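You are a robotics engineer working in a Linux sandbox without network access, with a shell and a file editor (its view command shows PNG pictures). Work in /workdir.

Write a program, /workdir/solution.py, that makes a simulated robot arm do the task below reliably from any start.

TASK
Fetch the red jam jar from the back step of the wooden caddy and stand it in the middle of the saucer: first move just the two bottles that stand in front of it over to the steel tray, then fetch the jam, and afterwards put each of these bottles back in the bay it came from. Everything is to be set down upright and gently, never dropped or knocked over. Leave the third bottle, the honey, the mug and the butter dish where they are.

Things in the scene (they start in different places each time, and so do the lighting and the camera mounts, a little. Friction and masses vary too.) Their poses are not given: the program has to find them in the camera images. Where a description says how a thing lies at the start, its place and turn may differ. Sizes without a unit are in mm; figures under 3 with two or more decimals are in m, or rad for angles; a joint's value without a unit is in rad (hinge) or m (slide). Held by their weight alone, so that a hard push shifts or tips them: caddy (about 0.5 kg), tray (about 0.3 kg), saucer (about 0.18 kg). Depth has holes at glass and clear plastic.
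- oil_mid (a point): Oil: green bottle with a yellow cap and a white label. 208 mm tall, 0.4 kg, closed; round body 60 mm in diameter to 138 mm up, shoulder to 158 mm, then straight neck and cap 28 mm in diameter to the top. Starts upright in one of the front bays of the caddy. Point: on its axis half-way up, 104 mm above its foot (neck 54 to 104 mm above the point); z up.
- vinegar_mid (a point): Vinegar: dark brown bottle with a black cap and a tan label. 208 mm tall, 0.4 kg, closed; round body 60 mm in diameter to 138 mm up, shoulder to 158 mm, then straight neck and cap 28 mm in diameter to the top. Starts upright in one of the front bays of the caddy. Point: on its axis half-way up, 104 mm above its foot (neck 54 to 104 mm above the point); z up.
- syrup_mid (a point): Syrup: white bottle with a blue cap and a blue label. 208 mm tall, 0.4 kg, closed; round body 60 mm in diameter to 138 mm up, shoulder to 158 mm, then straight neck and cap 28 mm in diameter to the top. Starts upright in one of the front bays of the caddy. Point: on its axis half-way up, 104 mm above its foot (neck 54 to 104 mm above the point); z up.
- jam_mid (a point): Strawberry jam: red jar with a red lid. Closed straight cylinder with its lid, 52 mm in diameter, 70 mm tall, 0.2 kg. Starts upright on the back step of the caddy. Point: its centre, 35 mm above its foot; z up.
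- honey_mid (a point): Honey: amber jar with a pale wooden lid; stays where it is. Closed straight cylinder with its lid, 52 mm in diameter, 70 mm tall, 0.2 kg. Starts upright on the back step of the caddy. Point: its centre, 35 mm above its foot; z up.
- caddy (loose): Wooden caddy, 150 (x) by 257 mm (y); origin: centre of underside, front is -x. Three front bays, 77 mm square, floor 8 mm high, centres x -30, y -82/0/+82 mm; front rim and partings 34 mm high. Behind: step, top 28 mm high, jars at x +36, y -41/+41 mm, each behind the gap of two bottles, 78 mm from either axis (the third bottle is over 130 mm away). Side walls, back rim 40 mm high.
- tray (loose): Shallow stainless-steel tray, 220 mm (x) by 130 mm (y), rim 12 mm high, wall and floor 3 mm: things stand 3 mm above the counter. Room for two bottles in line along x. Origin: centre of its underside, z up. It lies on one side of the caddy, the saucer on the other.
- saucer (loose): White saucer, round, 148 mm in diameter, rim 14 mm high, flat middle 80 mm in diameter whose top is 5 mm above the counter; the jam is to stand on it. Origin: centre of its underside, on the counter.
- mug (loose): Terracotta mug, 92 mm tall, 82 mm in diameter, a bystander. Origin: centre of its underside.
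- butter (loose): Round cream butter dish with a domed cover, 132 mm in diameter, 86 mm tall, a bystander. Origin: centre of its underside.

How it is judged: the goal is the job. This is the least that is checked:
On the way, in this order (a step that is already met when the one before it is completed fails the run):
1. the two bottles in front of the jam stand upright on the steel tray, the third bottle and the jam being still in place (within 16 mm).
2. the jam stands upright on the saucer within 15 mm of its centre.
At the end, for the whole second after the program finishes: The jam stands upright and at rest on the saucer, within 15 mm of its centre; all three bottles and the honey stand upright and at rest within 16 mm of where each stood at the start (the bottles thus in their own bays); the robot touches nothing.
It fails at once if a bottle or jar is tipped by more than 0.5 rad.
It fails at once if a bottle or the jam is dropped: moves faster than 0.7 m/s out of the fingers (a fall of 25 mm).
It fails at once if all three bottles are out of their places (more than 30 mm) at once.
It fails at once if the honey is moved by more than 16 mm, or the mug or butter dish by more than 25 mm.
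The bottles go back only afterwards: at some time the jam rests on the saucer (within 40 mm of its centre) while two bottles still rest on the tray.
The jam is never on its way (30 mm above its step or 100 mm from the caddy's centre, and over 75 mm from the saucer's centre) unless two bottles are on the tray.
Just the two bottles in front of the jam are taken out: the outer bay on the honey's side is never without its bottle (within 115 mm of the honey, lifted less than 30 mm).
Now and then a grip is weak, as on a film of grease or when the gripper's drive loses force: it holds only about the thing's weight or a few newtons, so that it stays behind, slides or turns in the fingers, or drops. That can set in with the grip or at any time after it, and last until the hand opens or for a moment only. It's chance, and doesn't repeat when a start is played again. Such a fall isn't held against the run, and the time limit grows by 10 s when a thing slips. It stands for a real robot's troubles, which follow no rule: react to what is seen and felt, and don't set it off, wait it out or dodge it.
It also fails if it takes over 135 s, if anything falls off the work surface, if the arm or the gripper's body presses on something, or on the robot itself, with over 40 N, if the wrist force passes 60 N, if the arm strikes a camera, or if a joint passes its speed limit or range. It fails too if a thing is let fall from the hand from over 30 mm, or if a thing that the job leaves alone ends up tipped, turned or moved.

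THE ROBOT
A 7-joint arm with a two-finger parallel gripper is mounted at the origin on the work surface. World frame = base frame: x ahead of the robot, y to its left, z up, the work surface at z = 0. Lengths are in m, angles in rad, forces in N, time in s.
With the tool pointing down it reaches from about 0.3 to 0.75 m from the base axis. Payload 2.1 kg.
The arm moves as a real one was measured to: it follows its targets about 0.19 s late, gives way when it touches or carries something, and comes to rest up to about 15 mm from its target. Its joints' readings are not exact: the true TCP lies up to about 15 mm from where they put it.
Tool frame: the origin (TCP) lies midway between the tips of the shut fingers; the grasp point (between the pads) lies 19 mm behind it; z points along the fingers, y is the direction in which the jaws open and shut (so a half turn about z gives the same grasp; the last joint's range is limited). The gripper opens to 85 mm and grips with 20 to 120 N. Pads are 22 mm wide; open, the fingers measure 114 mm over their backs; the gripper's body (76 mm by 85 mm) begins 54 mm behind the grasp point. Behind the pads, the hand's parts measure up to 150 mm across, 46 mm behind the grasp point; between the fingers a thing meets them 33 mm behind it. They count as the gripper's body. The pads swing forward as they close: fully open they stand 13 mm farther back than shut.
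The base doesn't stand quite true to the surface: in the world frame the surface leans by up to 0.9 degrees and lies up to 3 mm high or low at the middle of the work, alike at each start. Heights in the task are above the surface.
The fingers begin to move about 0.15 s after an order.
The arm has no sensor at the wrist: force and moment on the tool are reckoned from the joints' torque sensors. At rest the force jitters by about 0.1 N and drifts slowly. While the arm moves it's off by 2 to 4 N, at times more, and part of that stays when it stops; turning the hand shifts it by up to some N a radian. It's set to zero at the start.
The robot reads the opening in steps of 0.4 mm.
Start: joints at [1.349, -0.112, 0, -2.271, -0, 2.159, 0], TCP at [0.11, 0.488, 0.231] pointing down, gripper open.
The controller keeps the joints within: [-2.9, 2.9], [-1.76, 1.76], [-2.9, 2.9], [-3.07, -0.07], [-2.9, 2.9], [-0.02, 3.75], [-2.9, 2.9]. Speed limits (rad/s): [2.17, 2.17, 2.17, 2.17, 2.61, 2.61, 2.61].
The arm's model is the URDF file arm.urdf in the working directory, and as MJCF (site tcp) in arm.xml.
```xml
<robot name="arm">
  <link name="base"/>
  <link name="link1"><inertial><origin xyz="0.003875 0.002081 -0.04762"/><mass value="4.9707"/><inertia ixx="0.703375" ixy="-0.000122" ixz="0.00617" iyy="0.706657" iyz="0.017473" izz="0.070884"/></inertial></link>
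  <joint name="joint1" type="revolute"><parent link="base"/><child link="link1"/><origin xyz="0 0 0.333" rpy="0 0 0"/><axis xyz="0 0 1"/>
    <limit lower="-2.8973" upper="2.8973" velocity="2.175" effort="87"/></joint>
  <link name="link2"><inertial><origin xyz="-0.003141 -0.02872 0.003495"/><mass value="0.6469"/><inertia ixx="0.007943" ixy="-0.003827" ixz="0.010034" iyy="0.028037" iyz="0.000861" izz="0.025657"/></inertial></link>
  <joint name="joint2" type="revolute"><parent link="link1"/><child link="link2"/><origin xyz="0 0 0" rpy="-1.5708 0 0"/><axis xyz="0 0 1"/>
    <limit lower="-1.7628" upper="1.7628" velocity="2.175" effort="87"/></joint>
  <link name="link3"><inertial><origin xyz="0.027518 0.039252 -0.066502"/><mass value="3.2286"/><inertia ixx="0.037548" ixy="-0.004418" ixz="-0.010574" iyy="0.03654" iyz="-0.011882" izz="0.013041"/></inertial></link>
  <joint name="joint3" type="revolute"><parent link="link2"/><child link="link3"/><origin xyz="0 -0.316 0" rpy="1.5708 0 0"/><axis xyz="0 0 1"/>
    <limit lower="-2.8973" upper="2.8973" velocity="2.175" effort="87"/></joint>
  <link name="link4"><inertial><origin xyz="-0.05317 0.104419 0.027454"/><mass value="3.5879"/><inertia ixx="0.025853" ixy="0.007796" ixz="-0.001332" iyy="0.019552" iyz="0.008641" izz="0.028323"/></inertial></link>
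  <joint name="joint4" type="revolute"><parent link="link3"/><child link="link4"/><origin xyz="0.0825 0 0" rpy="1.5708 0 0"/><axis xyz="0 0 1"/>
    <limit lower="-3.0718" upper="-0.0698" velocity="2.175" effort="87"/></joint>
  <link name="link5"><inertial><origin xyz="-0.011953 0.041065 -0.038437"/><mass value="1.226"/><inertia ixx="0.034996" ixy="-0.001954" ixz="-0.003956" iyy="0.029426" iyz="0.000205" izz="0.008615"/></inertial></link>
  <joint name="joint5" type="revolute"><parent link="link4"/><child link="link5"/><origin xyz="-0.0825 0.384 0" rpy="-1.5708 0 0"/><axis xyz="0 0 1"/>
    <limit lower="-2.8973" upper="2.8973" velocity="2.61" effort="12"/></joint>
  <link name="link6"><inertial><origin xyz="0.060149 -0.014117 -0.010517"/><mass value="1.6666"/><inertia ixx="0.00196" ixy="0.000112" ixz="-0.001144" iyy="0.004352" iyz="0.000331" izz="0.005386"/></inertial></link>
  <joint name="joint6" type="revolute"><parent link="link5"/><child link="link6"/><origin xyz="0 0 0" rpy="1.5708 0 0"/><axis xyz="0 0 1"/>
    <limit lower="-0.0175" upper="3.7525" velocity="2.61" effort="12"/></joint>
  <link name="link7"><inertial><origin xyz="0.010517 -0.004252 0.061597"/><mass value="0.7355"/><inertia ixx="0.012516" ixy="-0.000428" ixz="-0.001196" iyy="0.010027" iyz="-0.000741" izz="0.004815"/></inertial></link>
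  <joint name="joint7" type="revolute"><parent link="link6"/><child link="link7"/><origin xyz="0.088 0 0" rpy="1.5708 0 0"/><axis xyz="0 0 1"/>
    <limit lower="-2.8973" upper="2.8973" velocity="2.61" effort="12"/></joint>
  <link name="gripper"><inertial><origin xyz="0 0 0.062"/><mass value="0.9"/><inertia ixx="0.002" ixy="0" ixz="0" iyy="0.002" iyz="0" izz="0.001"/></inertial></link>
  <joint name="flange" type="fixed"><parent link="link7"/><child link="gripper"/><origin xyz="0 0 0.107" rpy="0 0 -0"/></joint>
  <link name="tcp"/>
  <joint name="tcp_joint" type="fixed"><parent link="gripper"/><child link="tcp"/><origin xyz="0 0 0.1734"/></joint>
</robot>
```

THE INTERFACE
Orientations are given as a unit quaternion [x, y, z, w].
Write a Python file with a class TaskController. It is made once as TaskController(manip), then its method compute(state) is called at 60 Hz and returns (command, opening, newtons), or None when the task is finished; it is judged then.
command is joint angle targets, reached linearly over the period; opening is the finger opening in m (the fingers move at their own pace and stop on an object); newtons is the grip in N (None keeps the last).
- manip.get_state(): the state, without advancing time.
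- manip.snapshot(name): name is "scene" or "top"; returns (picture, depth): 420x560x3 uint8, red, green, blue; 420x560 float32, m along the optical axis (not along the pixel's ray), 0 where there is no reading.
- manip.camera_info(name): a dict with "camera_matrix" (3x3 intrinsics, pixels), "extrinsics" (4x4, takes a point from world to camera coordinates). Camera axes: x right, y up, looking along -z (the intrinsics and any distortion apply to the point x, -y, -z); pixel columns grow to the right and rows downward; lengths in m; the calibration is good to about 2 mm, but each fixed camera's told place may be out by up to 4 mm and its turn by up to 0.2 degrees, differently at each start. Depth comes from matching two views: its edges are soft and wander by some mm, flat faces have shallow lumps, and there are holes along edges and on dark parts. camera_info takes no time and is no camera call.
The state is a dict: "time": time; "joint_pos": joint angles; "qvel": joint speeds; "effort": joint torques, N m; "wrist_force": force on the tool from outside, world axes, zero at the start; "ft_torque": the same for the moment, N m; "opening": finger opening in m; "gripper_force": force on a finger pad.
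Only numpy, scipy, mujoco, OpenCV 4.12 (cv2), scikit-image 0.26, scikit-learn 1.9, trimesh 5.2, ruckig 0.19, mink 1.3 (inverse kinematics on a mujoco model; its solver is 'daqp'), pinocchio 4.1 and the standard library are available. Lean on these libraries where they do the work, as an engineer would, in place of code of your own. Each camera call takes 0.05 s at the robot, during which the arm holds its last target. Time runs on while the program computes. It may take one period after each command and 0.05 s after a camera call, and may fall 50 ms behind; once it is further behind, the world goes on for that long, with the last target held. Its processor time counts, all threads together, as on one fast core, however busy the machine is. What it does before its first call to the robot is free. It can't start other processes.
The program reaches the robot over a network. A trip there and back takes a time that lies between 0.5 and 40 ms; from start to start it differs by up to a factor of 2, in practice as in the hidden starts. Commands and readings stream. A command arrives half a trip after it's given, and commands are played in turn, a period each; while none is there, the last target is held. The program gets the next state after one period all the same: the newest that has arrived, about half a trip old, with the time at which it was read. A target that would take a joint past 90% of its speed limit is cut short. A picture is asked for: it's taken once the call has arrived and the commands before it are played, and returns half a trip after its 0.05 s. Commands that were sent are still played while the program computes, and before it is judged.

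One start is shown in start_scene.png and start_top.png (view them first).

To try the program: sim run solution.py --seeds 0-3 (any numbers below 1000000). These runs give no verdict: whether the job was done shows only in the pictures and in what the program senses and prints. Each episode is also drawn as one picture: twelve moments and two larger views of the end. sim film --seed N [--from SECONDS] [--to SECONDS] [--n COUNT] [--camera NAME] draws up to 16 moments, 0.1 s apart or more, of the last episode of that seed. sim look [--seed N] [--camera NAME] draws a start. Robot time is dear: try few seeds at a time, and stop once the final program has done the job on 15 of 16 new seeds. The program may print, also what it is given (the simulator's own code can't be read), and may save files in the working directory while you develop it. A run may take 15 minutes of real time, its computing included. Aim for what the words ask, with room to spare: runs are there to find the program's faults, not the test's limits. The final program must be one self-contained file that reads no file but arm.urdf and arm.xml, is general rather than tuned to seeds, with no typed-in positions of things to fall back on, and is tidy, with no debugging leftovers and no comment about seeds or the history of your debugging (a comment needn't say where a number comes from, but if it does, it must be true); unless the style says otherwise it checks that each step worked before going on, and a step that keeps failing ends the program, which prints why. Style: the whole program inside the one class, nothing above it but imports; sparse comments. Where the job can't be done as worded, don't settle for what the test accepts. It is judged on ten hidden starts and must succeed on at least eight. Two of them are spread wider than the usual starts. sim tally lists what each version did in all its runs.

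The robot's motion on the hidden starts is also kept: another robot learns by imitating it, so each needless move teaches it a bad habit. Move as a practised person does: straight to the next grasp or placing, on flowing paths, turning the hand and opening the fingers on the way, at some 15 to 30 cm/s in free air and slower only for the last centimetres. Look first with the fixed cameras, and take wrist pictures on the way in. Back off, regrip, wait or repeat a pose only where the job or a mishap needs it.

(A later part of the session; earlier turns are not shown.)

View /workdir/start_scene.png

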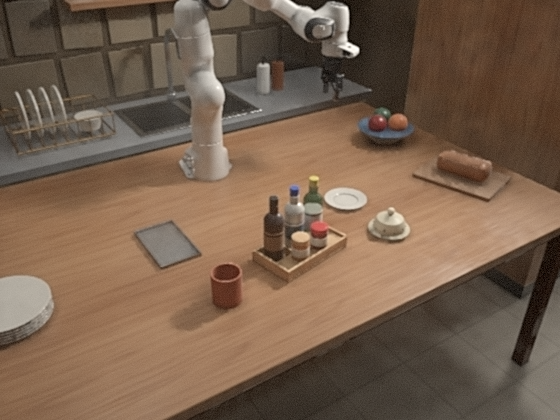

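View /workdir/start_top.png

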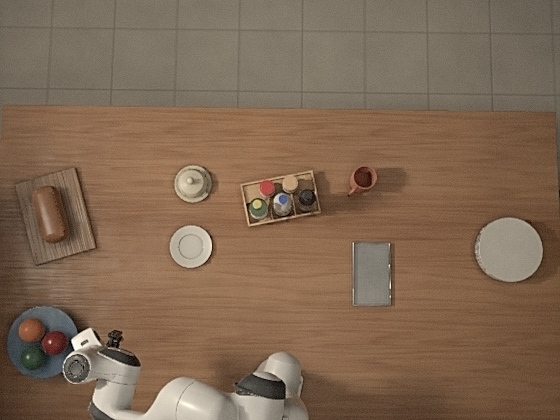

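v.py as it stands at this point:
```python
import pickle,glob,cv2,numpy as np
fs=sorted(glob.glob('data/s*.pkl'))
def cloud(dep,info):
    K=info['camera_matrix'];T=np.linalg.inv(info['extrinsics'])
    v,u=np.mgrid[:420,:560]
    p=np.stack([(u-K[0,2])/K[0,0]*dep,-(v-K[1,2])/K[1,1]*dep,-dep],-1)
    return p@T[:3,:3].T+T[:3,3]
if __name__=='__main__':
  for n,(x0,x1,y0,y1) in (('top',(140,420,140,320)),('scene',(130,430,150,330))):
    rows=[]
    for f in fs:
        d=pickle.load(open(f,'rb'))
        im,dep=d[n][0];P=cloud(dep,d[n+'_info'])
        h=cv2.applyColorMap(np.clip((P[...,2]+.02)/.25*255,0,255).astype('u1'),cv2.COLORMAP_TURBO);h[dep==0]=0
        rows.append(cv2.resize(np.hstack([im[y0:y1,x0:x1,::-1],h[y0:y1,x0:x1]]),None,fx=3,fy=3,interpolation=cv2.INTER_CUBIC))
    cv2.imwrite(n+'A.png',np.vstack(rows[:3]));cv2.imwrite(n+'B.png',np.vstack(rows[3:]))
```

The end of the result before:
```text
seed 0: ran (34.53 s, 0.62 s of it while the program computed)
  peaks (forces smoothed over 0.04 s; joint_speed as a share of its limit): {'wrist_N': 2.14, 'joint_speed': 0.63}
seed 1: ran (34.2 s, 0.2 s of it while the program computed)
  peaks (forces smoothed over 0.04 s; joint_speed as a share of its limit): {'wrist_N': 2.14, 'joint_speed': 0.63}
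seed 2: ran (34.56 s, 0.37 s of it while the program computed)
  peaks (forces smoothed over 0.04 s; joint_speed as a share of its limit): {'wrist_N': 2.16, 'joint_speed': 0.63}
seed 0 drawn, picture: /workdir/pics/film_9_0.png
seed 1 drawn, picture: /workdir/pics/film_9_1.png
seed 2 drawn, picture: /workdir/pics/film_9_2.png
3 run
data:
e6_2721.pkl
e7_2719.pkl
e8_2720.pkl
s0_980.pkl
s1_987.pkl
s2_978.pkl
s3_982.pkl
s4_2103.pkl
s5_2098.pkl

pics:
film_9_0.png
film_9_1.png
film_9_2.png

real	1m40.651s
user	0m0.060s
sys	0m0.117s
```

```bash
cd /workdir; cat > a1.py <<'E'
import pickle,glob,cv2,numpy as np,mujoco
from v import cloud
M=mujoco.MjModel.from_xml_path('arm.xml');D=mujoco.MjData(M)
def fk(q):
    D.qpos[:]=q;mujoco.mj_kinematics(M,D);return D.site_xpos[0].copy(),D.site_xmat[0].reshape(3,3).copy()
def proj(p,info):
    K=info['camera_matrix'];c=p@info['extrinsics'][:3,:3].T+info['extrinsics'][:3,3]
    return np.stack([K[0,2]+K[0,0]*c[...,0]/-c[...,2],K[1,2]+K[1,1]*c[...,1]/c[...,2]],-1)
E=[pickle.load(open(f,'rb')) for f in sorted(glob.glob('data/e*.pkl'))]
if __name__=='__main__':
  d=E[0]
  for n in ('scene','top'):
    t=[]
    for s in d['shots']:
        p,R=fk(s['st']['joint_pos']);im,dep=s[n];info=d[n+'_info']
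        c=proj(p-R[:,2]*.15,info).astype(int);h=62
        pad=lambda a:cv2.copyMakeBorder(a,100,100,100,100,0)[c[1]+100-h:c[1]+100+h,c[0]+100-h:c[0]+100+h]
        a=cv2.resize(pad(im[...,::-1].copy()),None,fx=3,fy=3,interpolation=cv2.INTER_CUBIC)
        for k in (0,.073,.1734,.28):
            u=(proj(p-R[:,2]*k,info)-c+h+.5)*3;cv2.circle(a,tuple(u.astype(int)),2,(0,255,0),-1)
        t.append(a)
    cv2.imwrite(n+'H.png',np.vstack([np.hstack(t[i:i+5]) for i in (0,5,10)]))
  import matplotlib;matplotlib.use('Agg');import matplotlib.pyplot as P
  f,ax=P.subplots(5,1,figsize=(18,14))
  L=d['log'];t=np.array([l[0]['time'] for l in L]);q=np.array([l[0]['joint_pos'] for l in L]);c=np.array([l[1] for l in L])
  ax[0].plot(t,q[:]-np.array([np.interp(t-.21,t,c[:,j]) for j in range(7)]).T);ax[0].legend(range(1,8))
  pc=np.array([fk(x)[0] for x in c]);pq=np.array([fk(x)[0] for x in q])
  ax[1].plot(t,1e3*(pq-np.array([np.interp(t-.21,t,pc[:,j]) for j in range(3)]).T))
  ax[2].plot(t,[l[0]['wrist_force'] for l in L]);ax[3].plot(t,pc);ax[3].plot(t,pq);ax[4].plot(t,[l[0]['opening'] for l in L])
  for a in ax:a.grid()
  P.tight_layout();P.savefig('p.png')
E
python3 a1.py
```

View /workdir/sceneH.png

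View /workdir/topH.png

View /workdir/p.png

```text
Traceback (most recent call last):
  File "/workdir/a1.py", line 23, in <module>
    import matplotlib;matplotlib.use('Agg');import matplotlib.pyplot as P
    ^^^^^^^^^^^^^^^^^
ModuleNotFoundError: No module named 'matplotlib'
```

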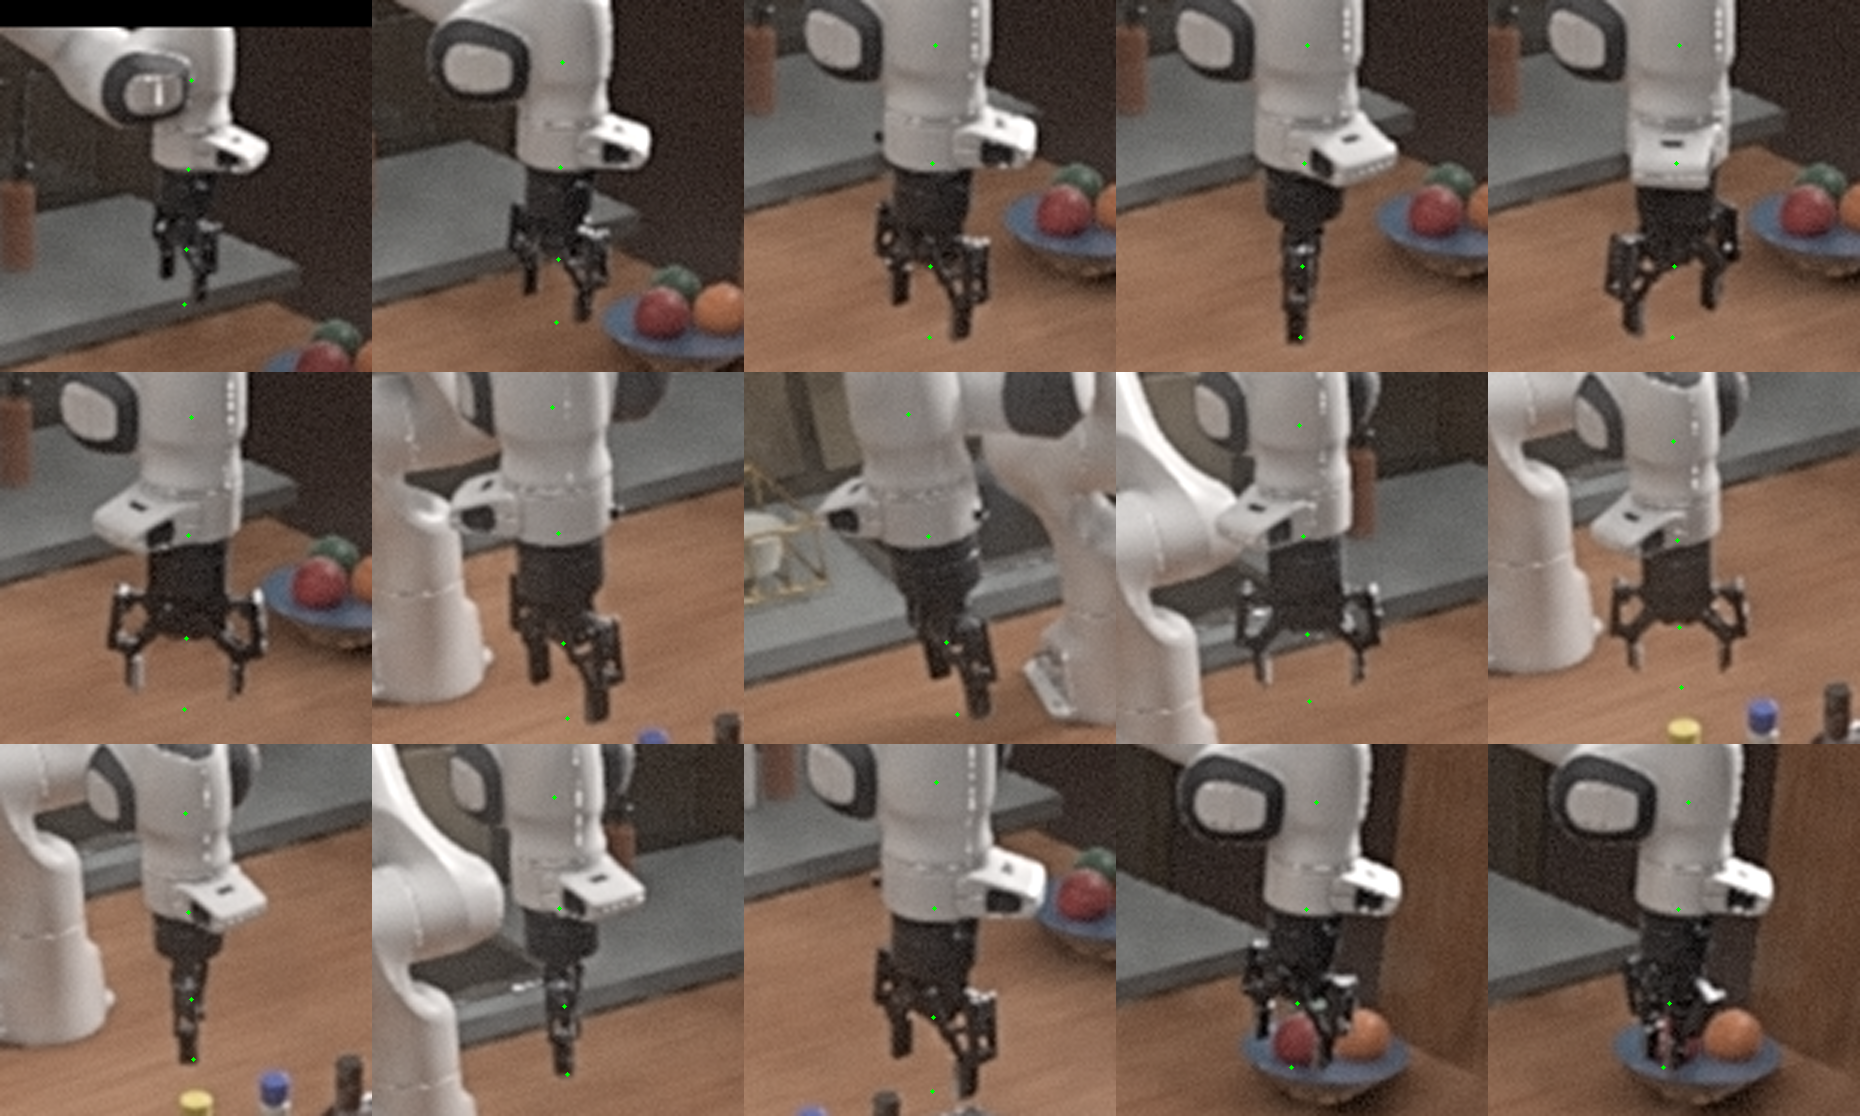

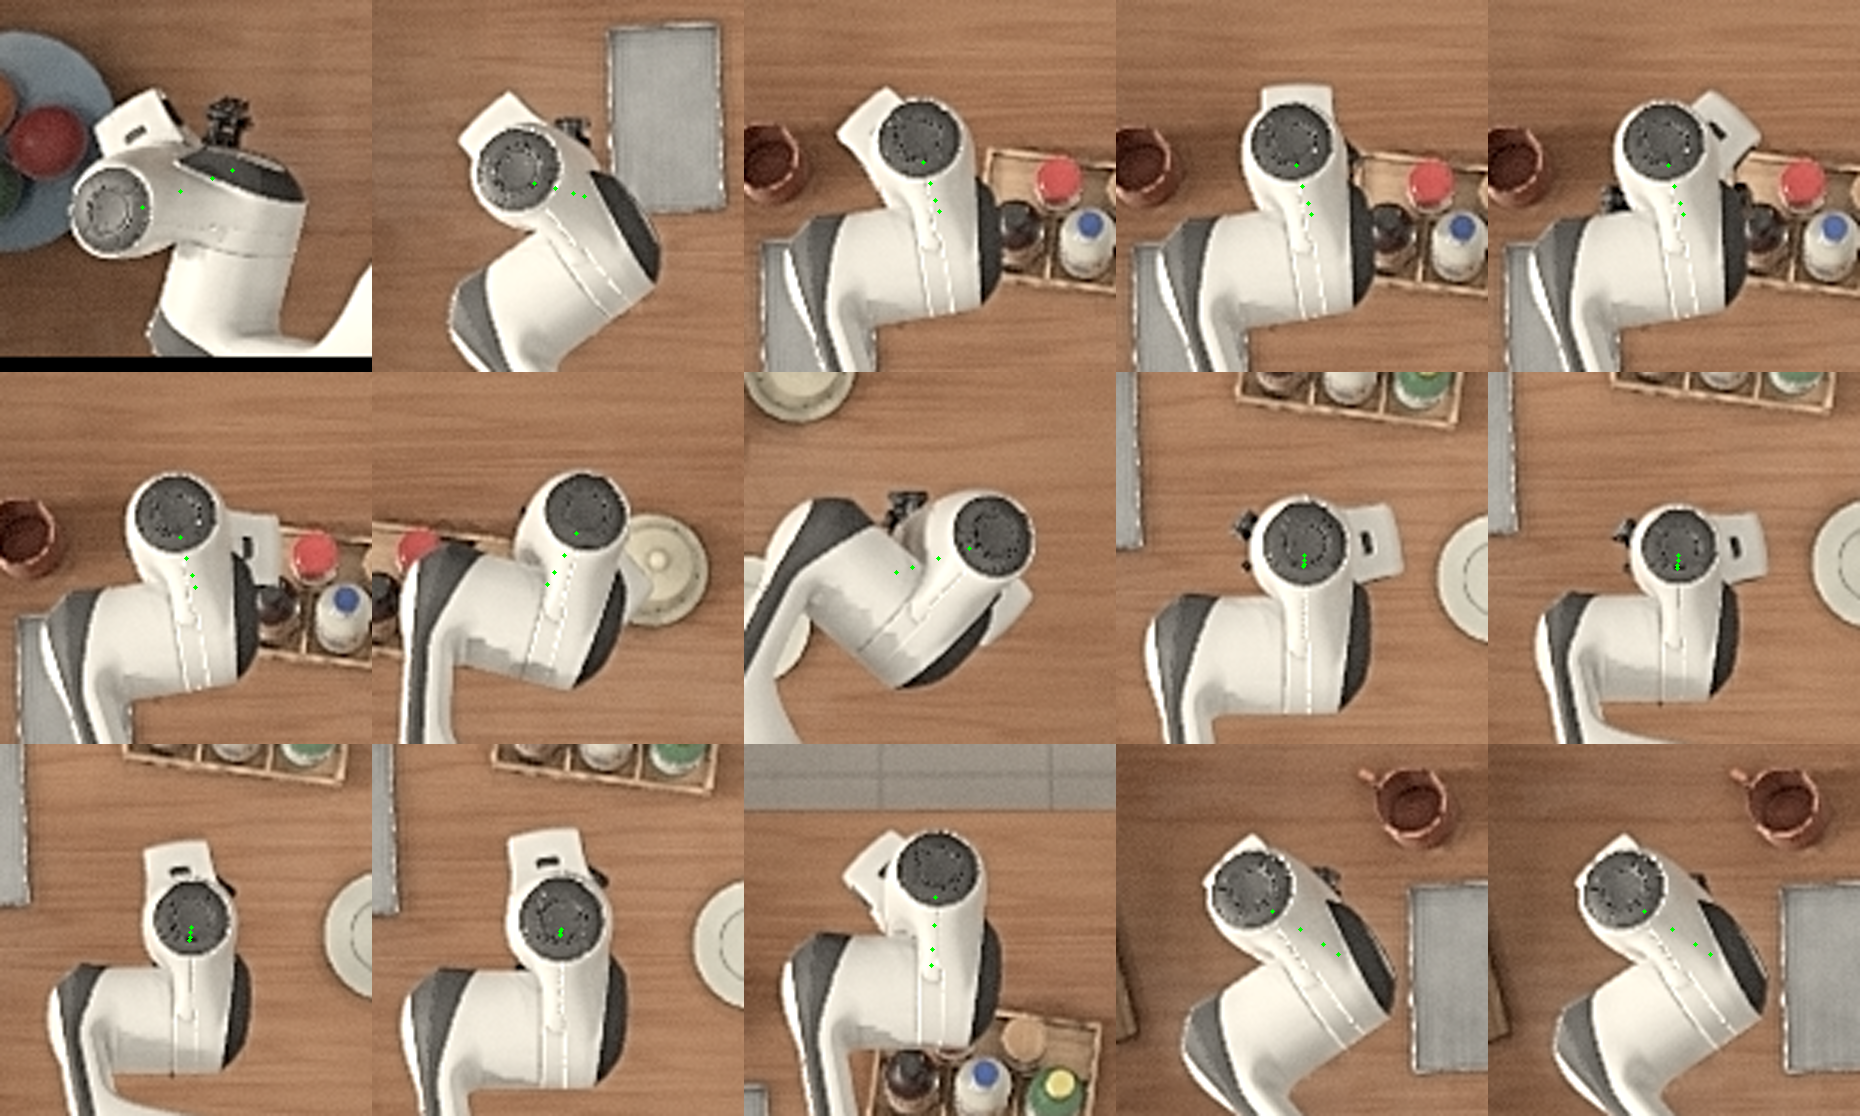

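```text
The path /workdir/p.png does not exist. Please provide a valid path.
```

```bash
cd /workdir; cat > pl.py <<'E'
import cv2,numpy as np
COL=[(0,0,220),(0,160,0),(220,0,0),(0,170,220),(200,0,200),(200,170,0),(0,0,0),(120,120,120)]
def plot(t,panels,fn='p.png',W=1800,H=260):
    out=[]
    for name,Y in panels:
        Y=np.array(Y,float).reshape(len(t),-1);a=np.full((H,W,3),255,'u1');lo,hi=np.nanmin(Y),np.nanmax(Y)+1e-9
        X=lambda x:60+(x-t[0])/(t[-1]-t[0])*(W-70);V=lambda y:H-15-(y-lo)/(hi-lo)*(H-30)
        st=10**np.floor(np.log10((hi-lo)/4));st*=1 if (hi-lo)/st<10 else 2 if (hi-lo)/st<20 else 5
        for y in np.arange(np.ceil(lo/st)*st,hi,st):
            cv2.line(a,(60,int(V(y))),(W,int(V(y))),(220,220,220));cv2.putText(a,'%.3g'%round(y,6),(2,int(V(y))+4),0,.4,(0,0,0))
        for x in np.arange(np.ceil(t[0]),t[-1],1 if t[-1]-t[0]<45 else 2):
            cv2.line(a,(int(X(x)),0),(int(X(x)),H),(220,220,220));cv2.putText(a,'%d'%x,(int(X(x)),H-2),0,.4,(0,0,0))
        for j in range(Y.shape[1]):cv2.polylines(a,[np.c_[X(t),V(Y[:,j])].astype('i4')],False,COL[j%8],1,cv2.LINE_AA)
        cv2.putText(a,name,(70,14),0,.5,(0,0,0));out.append(a)
    cv2.imwrite(fn,np.vstack(out))
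E
cat > a2.py <<'E'
from a1 import *
from pl import plot
L=E[0]['log'];t=np.array([l[0]['time'] for l in L]);q=np.array([l[0]['joint_pos'] for l in L]);c=np.array([l[1] for l in L])
pc=np.array([fk(x)[0] for x in c]);pq=np.array([fk(x)[0] for x in q])
dl=lambda c:np.array([np.interp(t-.21,t,c[:,j]) for j in range(c.shape[1])]).T
e=q-dl(c)
plot(t,[('qerr1-4 r g b y',e[:,:4]),('qerr5-7',e[:,4:]),('perr',1e3*(pq-dl(pc))),('F',[l[0]['wrist_force'] for l in L]),('qv',[l[0]['qvel'] for l in L]),('op',[l[0]['opening'] for l in L])])
for d in E:
  L=d['log'];t=np.array([l[0]['time'] for l in L]);c=np.array([l[1] for l in L])
  for s in d['shots'][1:9]:
    i=np.argmin(abs(t-s['st']['time']));print(np.round(1e3*(s['st']['joint_pos']-c[i])),np.round(1e3*(fk(s['st']['joint_pos'])[0]-fk(c[i])[0]),1))
  print(np.unique(np.round(np.diff(t),3),return_counts=True))
E
python3 a2.py
```

View /workdir/p.png

```text
[ 12. -10. -14. -19.   0.  32.  10.] [ 2.3  0.9 -0.8]
[ 10. -10. -11. -21.  -0.  31.  10.] [ 2.1 -0.3 -0.6]
[  9. -10. -11. -20.  -0.  31. -17.] [ 2.3 -0.6 -0.5]
[  9. -10. -11. -20.  -0.  31. -17.] [ 2.3 -0.6 -0.5]
[  9. -10. -11. -20.  -0.  31. -17.] [ 2.1 -0.7 -0.6]
[  7. -12.  -9. -23.  -0.  30. -18.] [ 0.8 -1.7 -0.6]
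[ 11.  24.  -9.  33.   0. -26.  12.] [ 3.8 -1.3  0.2]
[-12.  28.  12.  19.   1.  15.  10.] [ 9.6 -1.  -0.1]
(array([0.017, 0.15 , 0.342]), array([1822,   13,    1]))
[ 12. -10. -14. -19.   0.  32.  10.] [ 2.3  0.9 -0.8]
[ 10. -10. -11. -21.  -0.  31.  10.] [ 2.1 -0.3 -0.7]
[  9. -10. -11. -20.  -0.  31. -17.] [ 2.3 -0.6 -0.5]
[  9. -10. -11. -20.  -0.  31. -17.] [ 2.3 -0.6 -0.5]
[  9. -10. -11. -20.  -0.  30. -17.] [ 2.1 -0.6 -0.6]
[  7. -12.  -9. -23.  -0.  30. -18.] [ 0.8 -1.7 -0.6]
[ 11.  24.  -9.  33.   0. -26.  12.] [ 3.8 -1.3  0.2]
[-12.  28.  12.  19.   1.  15.  10.] [ 9.6 -1.  -0.1]
(array([0.017, 0.15 , 0.158]), array([1822,    6,    8]))
[ 12. -10. -14. -19.   0.  32.  10.] [ 2.3  0.9 -0.8]
[ 10. -10. -11. -21.  -0.  31.  10.] [ 2.1 -0.2 -0.7]
[  9. -10. -11. -20.  -0.  31. -17.] [ 2.3 -0.6 -0.5]
[  9. -10. -11. -20.  -0.  31. -17.] [ 2.3 -0.6 -0.5]
[  9. -10. -11. -20.  -0.  31. -17.] [ 2.1 -0.7 -0.6]
[  7. -12.  -9. -23.  -0.  30. -18.] [ 0.8 -1.7 -0.6]
[ 11.  24.  -9.  33.   0. -26.  12.] [ 3.8 -1.2  0.2]
[-12.  28.  12.  19.   1.  15.  10.] [ 9.6 -1.  -0.1]
(array([0.017, 0.167, 0.175, 0.217, 0.425]), array([1822,    9,    3,    1,    1]))
```

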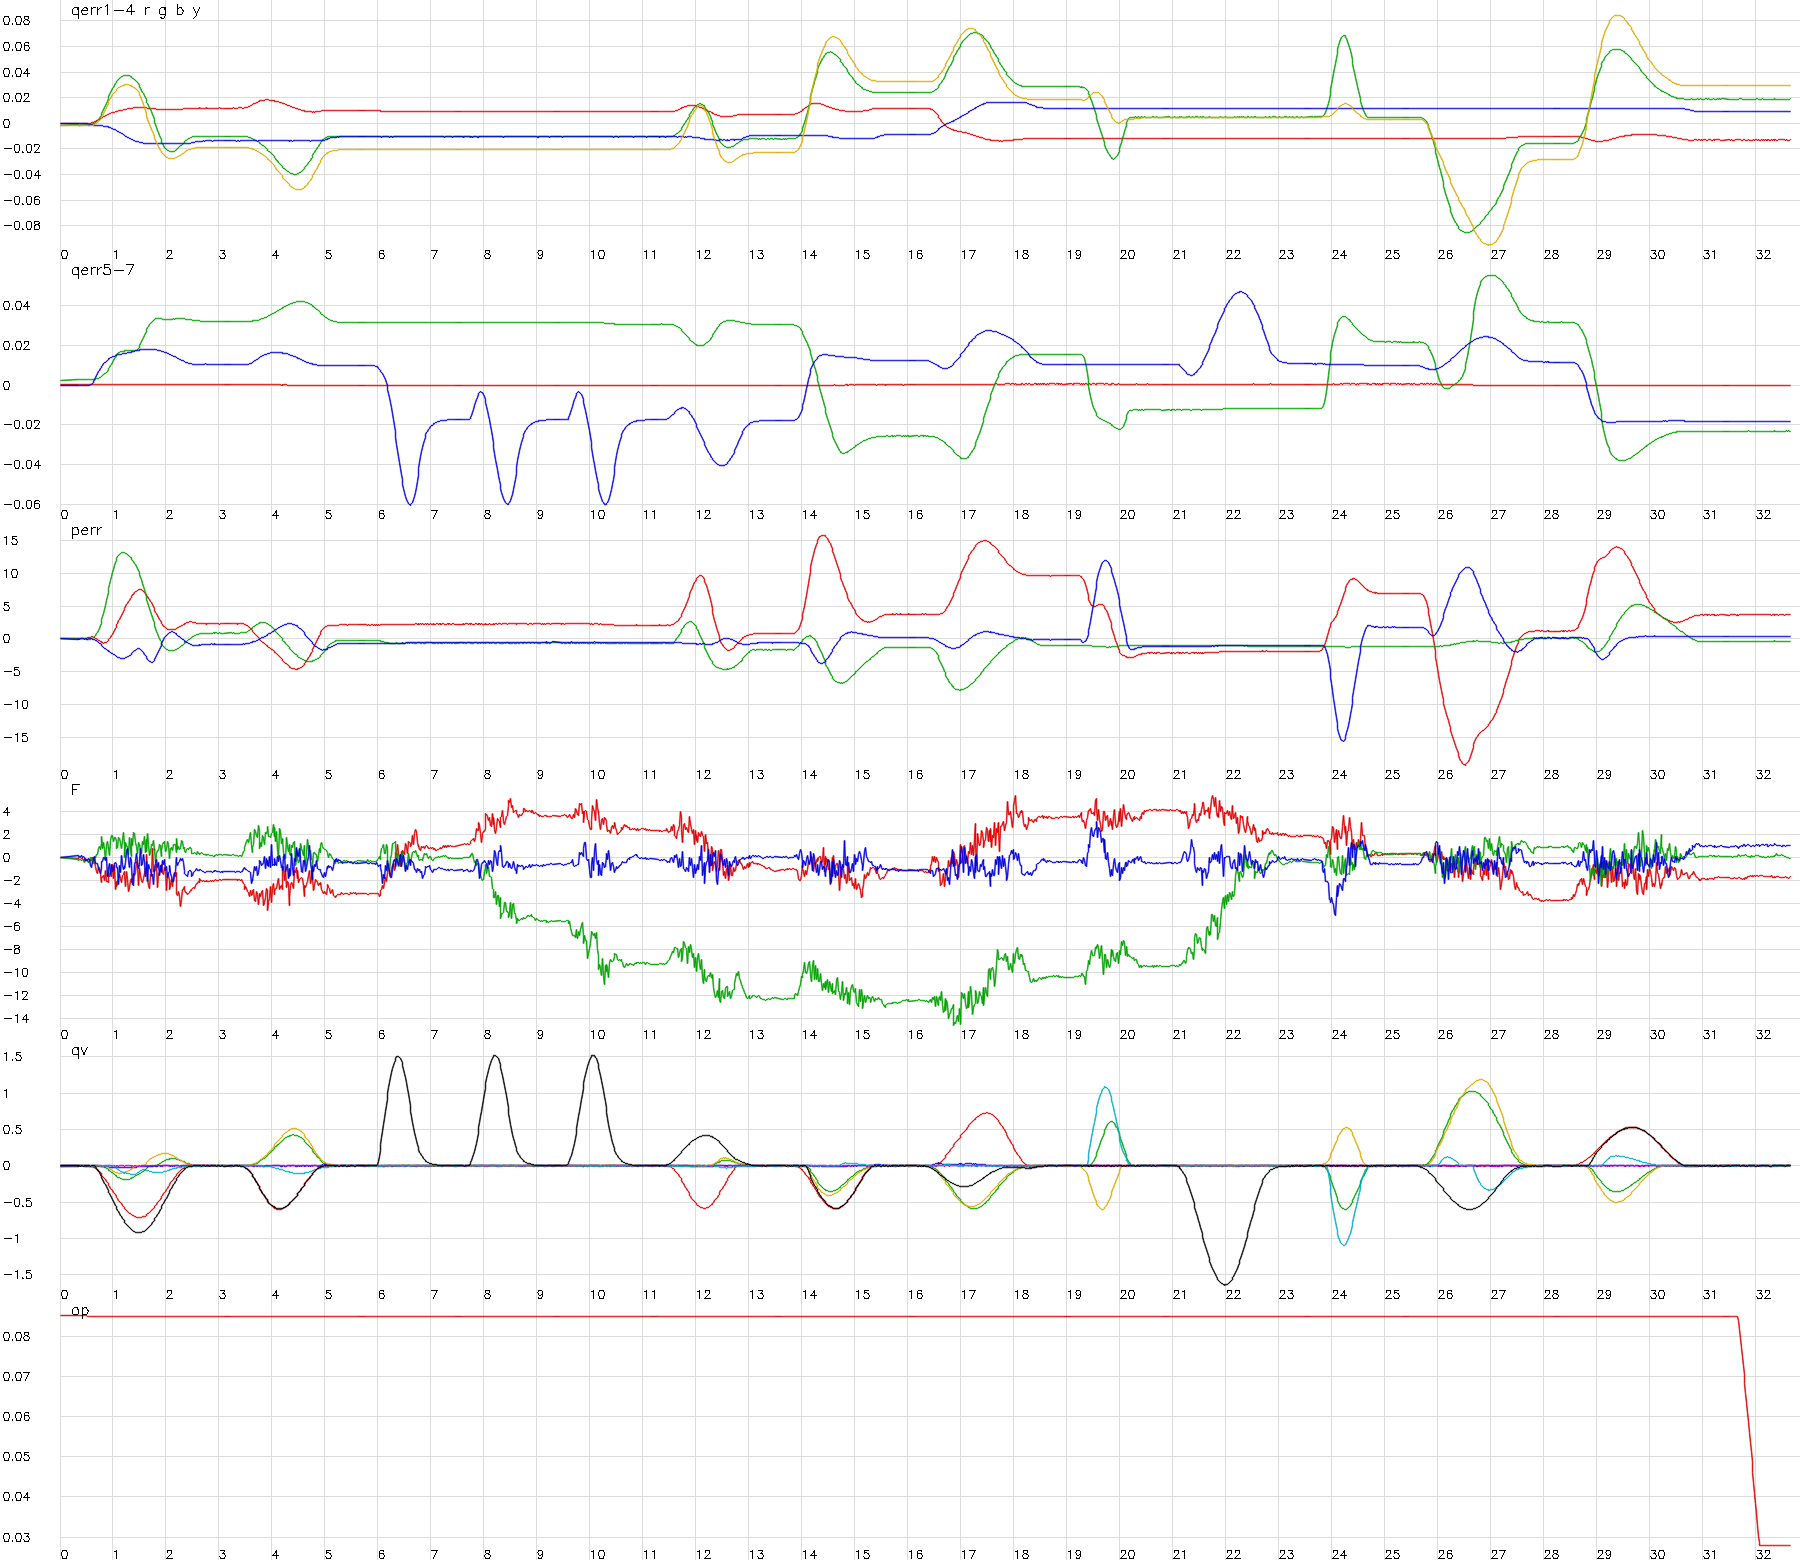

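```bash
cd /workdir; cat > a3.py <<'E'
from a1 import *
from scipy.signal import savgol_filter as sg
from scipy.optimize import least_squares
np.set_printoptions(precision=3,suppress=True,linewidth=150)
for d in E[:2]:
  L=d['log'];t=np.array([l[0]['time'] for l in L]);q=np.array([l[0]['joint_pos'] for l in L]);c=np.array([l[1] for l in L])
  v=sg(q,9,3,deriv=1,delta=1/60,axis=0);a=sg(q,11,3,deriv=2,delta=1/60,axis=0)
  ok=np.convolve(np.r_[0,np.diff(t)>.02],np.ones(15),'same')==0
  Js=[];T=[];G=[]
  for i in range(len(t)):
    D.qpos[:]=q[i];D.qvel[:]=0;mujoco.mj_forward(M,D);g=D.qfrc_bias.copy();D.qvel[:]=v[i];mujoco.mj_forward(M,D);D.qacc[:]=a[i];r=np.zeros(7);mujoco.mj_rne(M,D,1,r)
    T.append(r-g+M.dof_armature*a[i]);J=np.zeros((6,7));mujoco.mj_jacSite(M,D,J[:3],J[3:],0);R=D.site_xmat[0].reshape(3,3);Js.append((J,R[:,2].copy()))
  T=np.array(T);J0=np.array([j[0] for j in Js]);z=np.array([j[1] for j in Js])
  mv=(abs(v)>.03)&ok[:,None]
  def res(x):
    kq=np.array([40,30,50,25,35,25,10.])*x[0];kd=np.array([4,6,5,5,3,2,1.])*x[1];kx=np.repeat(x[2:4],3);kxd=np.repeat(x[4:6],3)
    J=J0.copy();J[:,:3]+=np.cross(J0[:,3:],(-x[7]*z)[:,:,None],axis=1)
    e=np.array([np.interp(t-x[6],t,c[:,j]) for j in range(7)]).T-q
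    f=kx*np.einsum('nij,nj->ni',J,e)-kxd*np.einsum('nij,nj->ni',J,v)
    r=kq*e-kd*v+np.einsum('nij,ni->nj',J,f)-T-x[8:15]*np.sign(v)-x[15:22]*v-x[22:29]
    return r*mv
  for fix in (0,1):
    x0=np.r_[1,1,400,15,37,2,.04,.17,np.ones(7)*.5,np.zeros(14)]
    w=np.r_[np.ones(2)*100*fix,np.zeros(6),np.ones(21)*.05]
    s=least_squares(lambda x:np.r_[res(x).ravel(),(x-x0)*w],x0,x_scale=np.abs(x0)+.1);x=s.x
    print(x[:8],'\n fc',x[8:15],'\n visc',x[15:22],'\n bias',x[22:],'\n rms',np.sqrt((res(x)**2).sum(0)/(mv.sum(0)+1)),mv.sum(0))
E
python3 a3.py
```

```text
[  0.844   1.055 398.232  12.49   40.604   1.687   0.093   0.174] 
 fc [0.703 0.889 0.412 0.712 0.5   0.649 0.296] 
 visc [ 0.35   0.207 -0.026 -0.391 -0.    -0.317  0.08 ] 
 bias [ 0.149 -0.317 -0.088 -0.294  0.    -0.19   0.053] 
 rms [0.232 0.15  0.015 0.084 0.    0.048 0.038] [540 617   7 629   0 354 939]
[  0.998   1.    405.155  13.915  38.765   1.833   0.098   0.167] 
 fc [0.756 0.956 0.425 0.799 0.5   0.773 0.336] 
 visc [ 1.374  1.368  0.001  0.555 -0.     0.056  0.288] 
 bias [ 0.144 -0.342 -0.075 -0.355 -0.    -0.226  0.061] 
 rms [0.247 0.15  0.01  0.084 0.    0.045 0.028] [540 617   7 629   0 354 939]
[  0.843   1.043 398.477  12.439  40.635   1.679   0.093   0.175] 
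 fc [0.703 0.892 0.419 0.712 0.5   0.647 0.295] 
 visc [ 0.393  0.27  -0.201 -0.338  0.    -0.295  0.091] 
 bias [ 0.149 -0.316 -0.081 -0.294  0.    -0.19   0.053] 
 rms [0.232 0.15  0.019 0.084 0.    0.048 0.038] [540 615   7 629   0 355 936]
[  0.998   1.    405.444  13.875  38.779   1.827   0.098   0.167] 
 fc [0.756 0.958 0.431 0.8   0.5   0.772 0.335] 
 visc [ 1.376  1.365 -0.173  0.554  0.     0.057  0.289] 
 bias [ 0.144 -0.341 -0.069 -0.355 -0.    -0.226  0.06 ] 
 rms [0.247 0.151 0.016 0.084 0.    0.045 0.028] [540 615   7 629   0 355 936]
```

```bash
cd /workdir; cat > a4.py <<'E'
from a1 import *
from scipy.ndimage import map_coordinates as mc
from scipy.optimize import least_squares
np.set_printoptions(precision=1,suppress=True,linewidth=150)
def disc(im,info,p,R,h=.36):
    g=im.astype('f4').mean(2)
    c0=p-h*R[:,2]
    # rectified patch, 1 mm/px
    u=np.arange(-70,71)*1e-3
    P=c0+u[None,:,None]*R[:,0]+u[:,None,None]*R[:,1]
    uv=proj(P,info).astype('f4');pt=cv2.remap(g,uv[...,0],uv[...,1],cv2.INTER_CUBIC)
    r=np.hypot(*np.mgrid[-40:41,-40:41]);best=None
    for r0 in (29,30,31,32,33):
        k=(np.exp(-((r-r0-2.5)/1.7)**2)-np.exp(-((r-r0+2.5)/1.7)**2))/r.clip(1);
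        s=cv2.matchTemplate(pt,k.astype('f4'),cv2.TM_CCOEFF_NORMED);i=np.unravel_index(s.argmax(),s.shape)
        if best is None or s.max()>best[0]:best=(s.max(),r0,i,s)
    m,r0,(i,j),s=best
    f=lambda a:.5*(a[0]-a[2])/(a[0]-2*a[1]+a[2])
    return c0+1e-3*((j-30+f(s[i,j-1:j+2]))*R[:,0]+(i-30+f(s[i-1:i+2,j]))*R[:,1]),m,r0,c0
if __name__=='__main__':
 for d in E:
  for s in d['shots'][:-1]:
    p,R=fk(s['st']['joint_pos']);c,m,r0,c0=disc(s['top'][0],d['top_info'],p,R)
    P=cloud(s['top'][1],d['top_info']);u=proj(c,d['top_info']).round().astype(int)
    z=P[u[1]-6:u[1]+7,u[0]-6:u[0]+7,2][s['top'][1][u[1]-6:u[1]+7,u[0]-6:u[0]+7]>0]
    print(p*100,1e3*(c-c0)[:2],'%.2f'%m,r0,'dz %.1f'%(1e3*(np.median(z)-c0[2])))
  print()
E
python3 a4.py
```

```text
[11.1 48.8 23.2] [ 8.8 -1.2] 0.40 32 dz -1.0
[40.2 30.1 27.9] [ 6.4 -0.9] 0.50 33 dz -5.5
[60.2 10.  27.9] [ 3.8 -0.6] 0.52 32 dz -5.7
[60.2  9.9 27.9] [ 4.1 -0.6] 0.55 32 dz -5.2
[60.2  9.9 28. ] [ 3.7 -0.6] 0.55 32 dz -5.1
[60.2  9.9 27.9] [ 3.6 -0.6] 0.56 32 dz -6.7
[ 60.1 -15.2  27.9] [2.7 1.1] 0.54 32 dz -8.9
[ 40.4 -35.1  28. ] [2.6 3. ] 0.50 32 dz -5.5
[37.  -0.1 28. ] [5.6 0.5] 0.58 33 dz -5.0
[35.8 -0.1 11.9] [3.7 0.4] 0.58 33 dz -3.1
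[35.8 -0.1 11.9] [3.6 0.4] 0.55 33 dz -3.8
[36.7 -0.1 28.2] [5.8 0.3] 0.56 33 dz -5.0
[70.1  0.  28. ] [ 2.2 -0.1] 0.51 32 dz -11.5
[50.4 35.  28. ] [ 5.4 -1.9] 0.56 32 dz -4.9

[11.1 48.8 23.2] [0.9 3.7] 0.47 32 dz -8.8
[40.2 30.1 27.9] [-0.8  4.7] 0.53 33 dz -12.8
[60.2 10.  27.9] [-3.4  5.6] 0.53 32 dz -13.9
[60.2  9.9 27.9] [-3.3  5.7] 0.55 32 dz -13.0
[60.2  9.9 28. ] [-3.7  5.7] 0.57 32 dz -12.9
[60.2  9.9 27.9] [-3.7  5.7] 0.61 32 dz -14.2
[ 60.1 -15.2  27.9] [-4.5  8. ] 0.57 32 dz -13.3
[ 40.4 -35.1  28. ] [-3.4  9.8] 0.50 32 dz -14.9
[37.  -0.1 28. ] [-1.   6.3] 0.60 33 dz -8.4
[35.8 -0.1 11.9] [-3.3  6.7] 0.58 33 dz -10.0
[35.8 -0.1 11.9] [-3.3  6.6] 0.57 33 dz -9.5
[36.7 -0.1 28.2] [-0.7  6.2] 0.58 33 dz -9.6
[70.1  0.  28. ] [-5.3  6.9] 0.53 32 dz -16.8
[50.4 35.  28. ] [-2.4  3.6] 0.58 32 dz -12.2

[11.  48.8 23.2] [10.1 -2.7] 0.45 32 dz -3.8
[40.2 30.1 27.9] [ 7.6 -1.2] 0.54 33 dz -5.9
[60.2 10.  27.9] [ 5.7 -0.8] 0.51 32 dz -5.8
[60.2  9.9 28. ] [ 6.1 -1.3] 0.54 33 dz -4.7
[60.2  9.9 28. ] [ 5.7 -1.3] 0.52 33 dz -4.4
[60.2  9.9 27.9] [ 5.7 -1.3] 0.54 33 dz -5.1
[ 60.1 -15.2  27.9] [5.3 0.6] 0.53 32 dz -4.8
[ 40.4 -35.1  28. ] [5.5 1.8] 0.47 32 dz -5.7
[37.  -0.1 28. ] [ 7.6 -0.3] 0.56 33 dz -5.1
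[35.8 -0.1 11.9] [ 5.9 -0.7] 0.55 33 dz -5.1
[35.8 -0.1 11.9] [ 6.  -0.7] 0.54 33 dz -3.1
[36.7 -0.1 28.2] [ 7.7 -0.4] 0.55 33 dz -5.2
[70.1  0.  28. ] [ 4.8 -0.3] 0.50 32 dz -6.8
[50.4 35.  28. ] [ 6.5 -1.7] 0.58 32 dz -4.0
```

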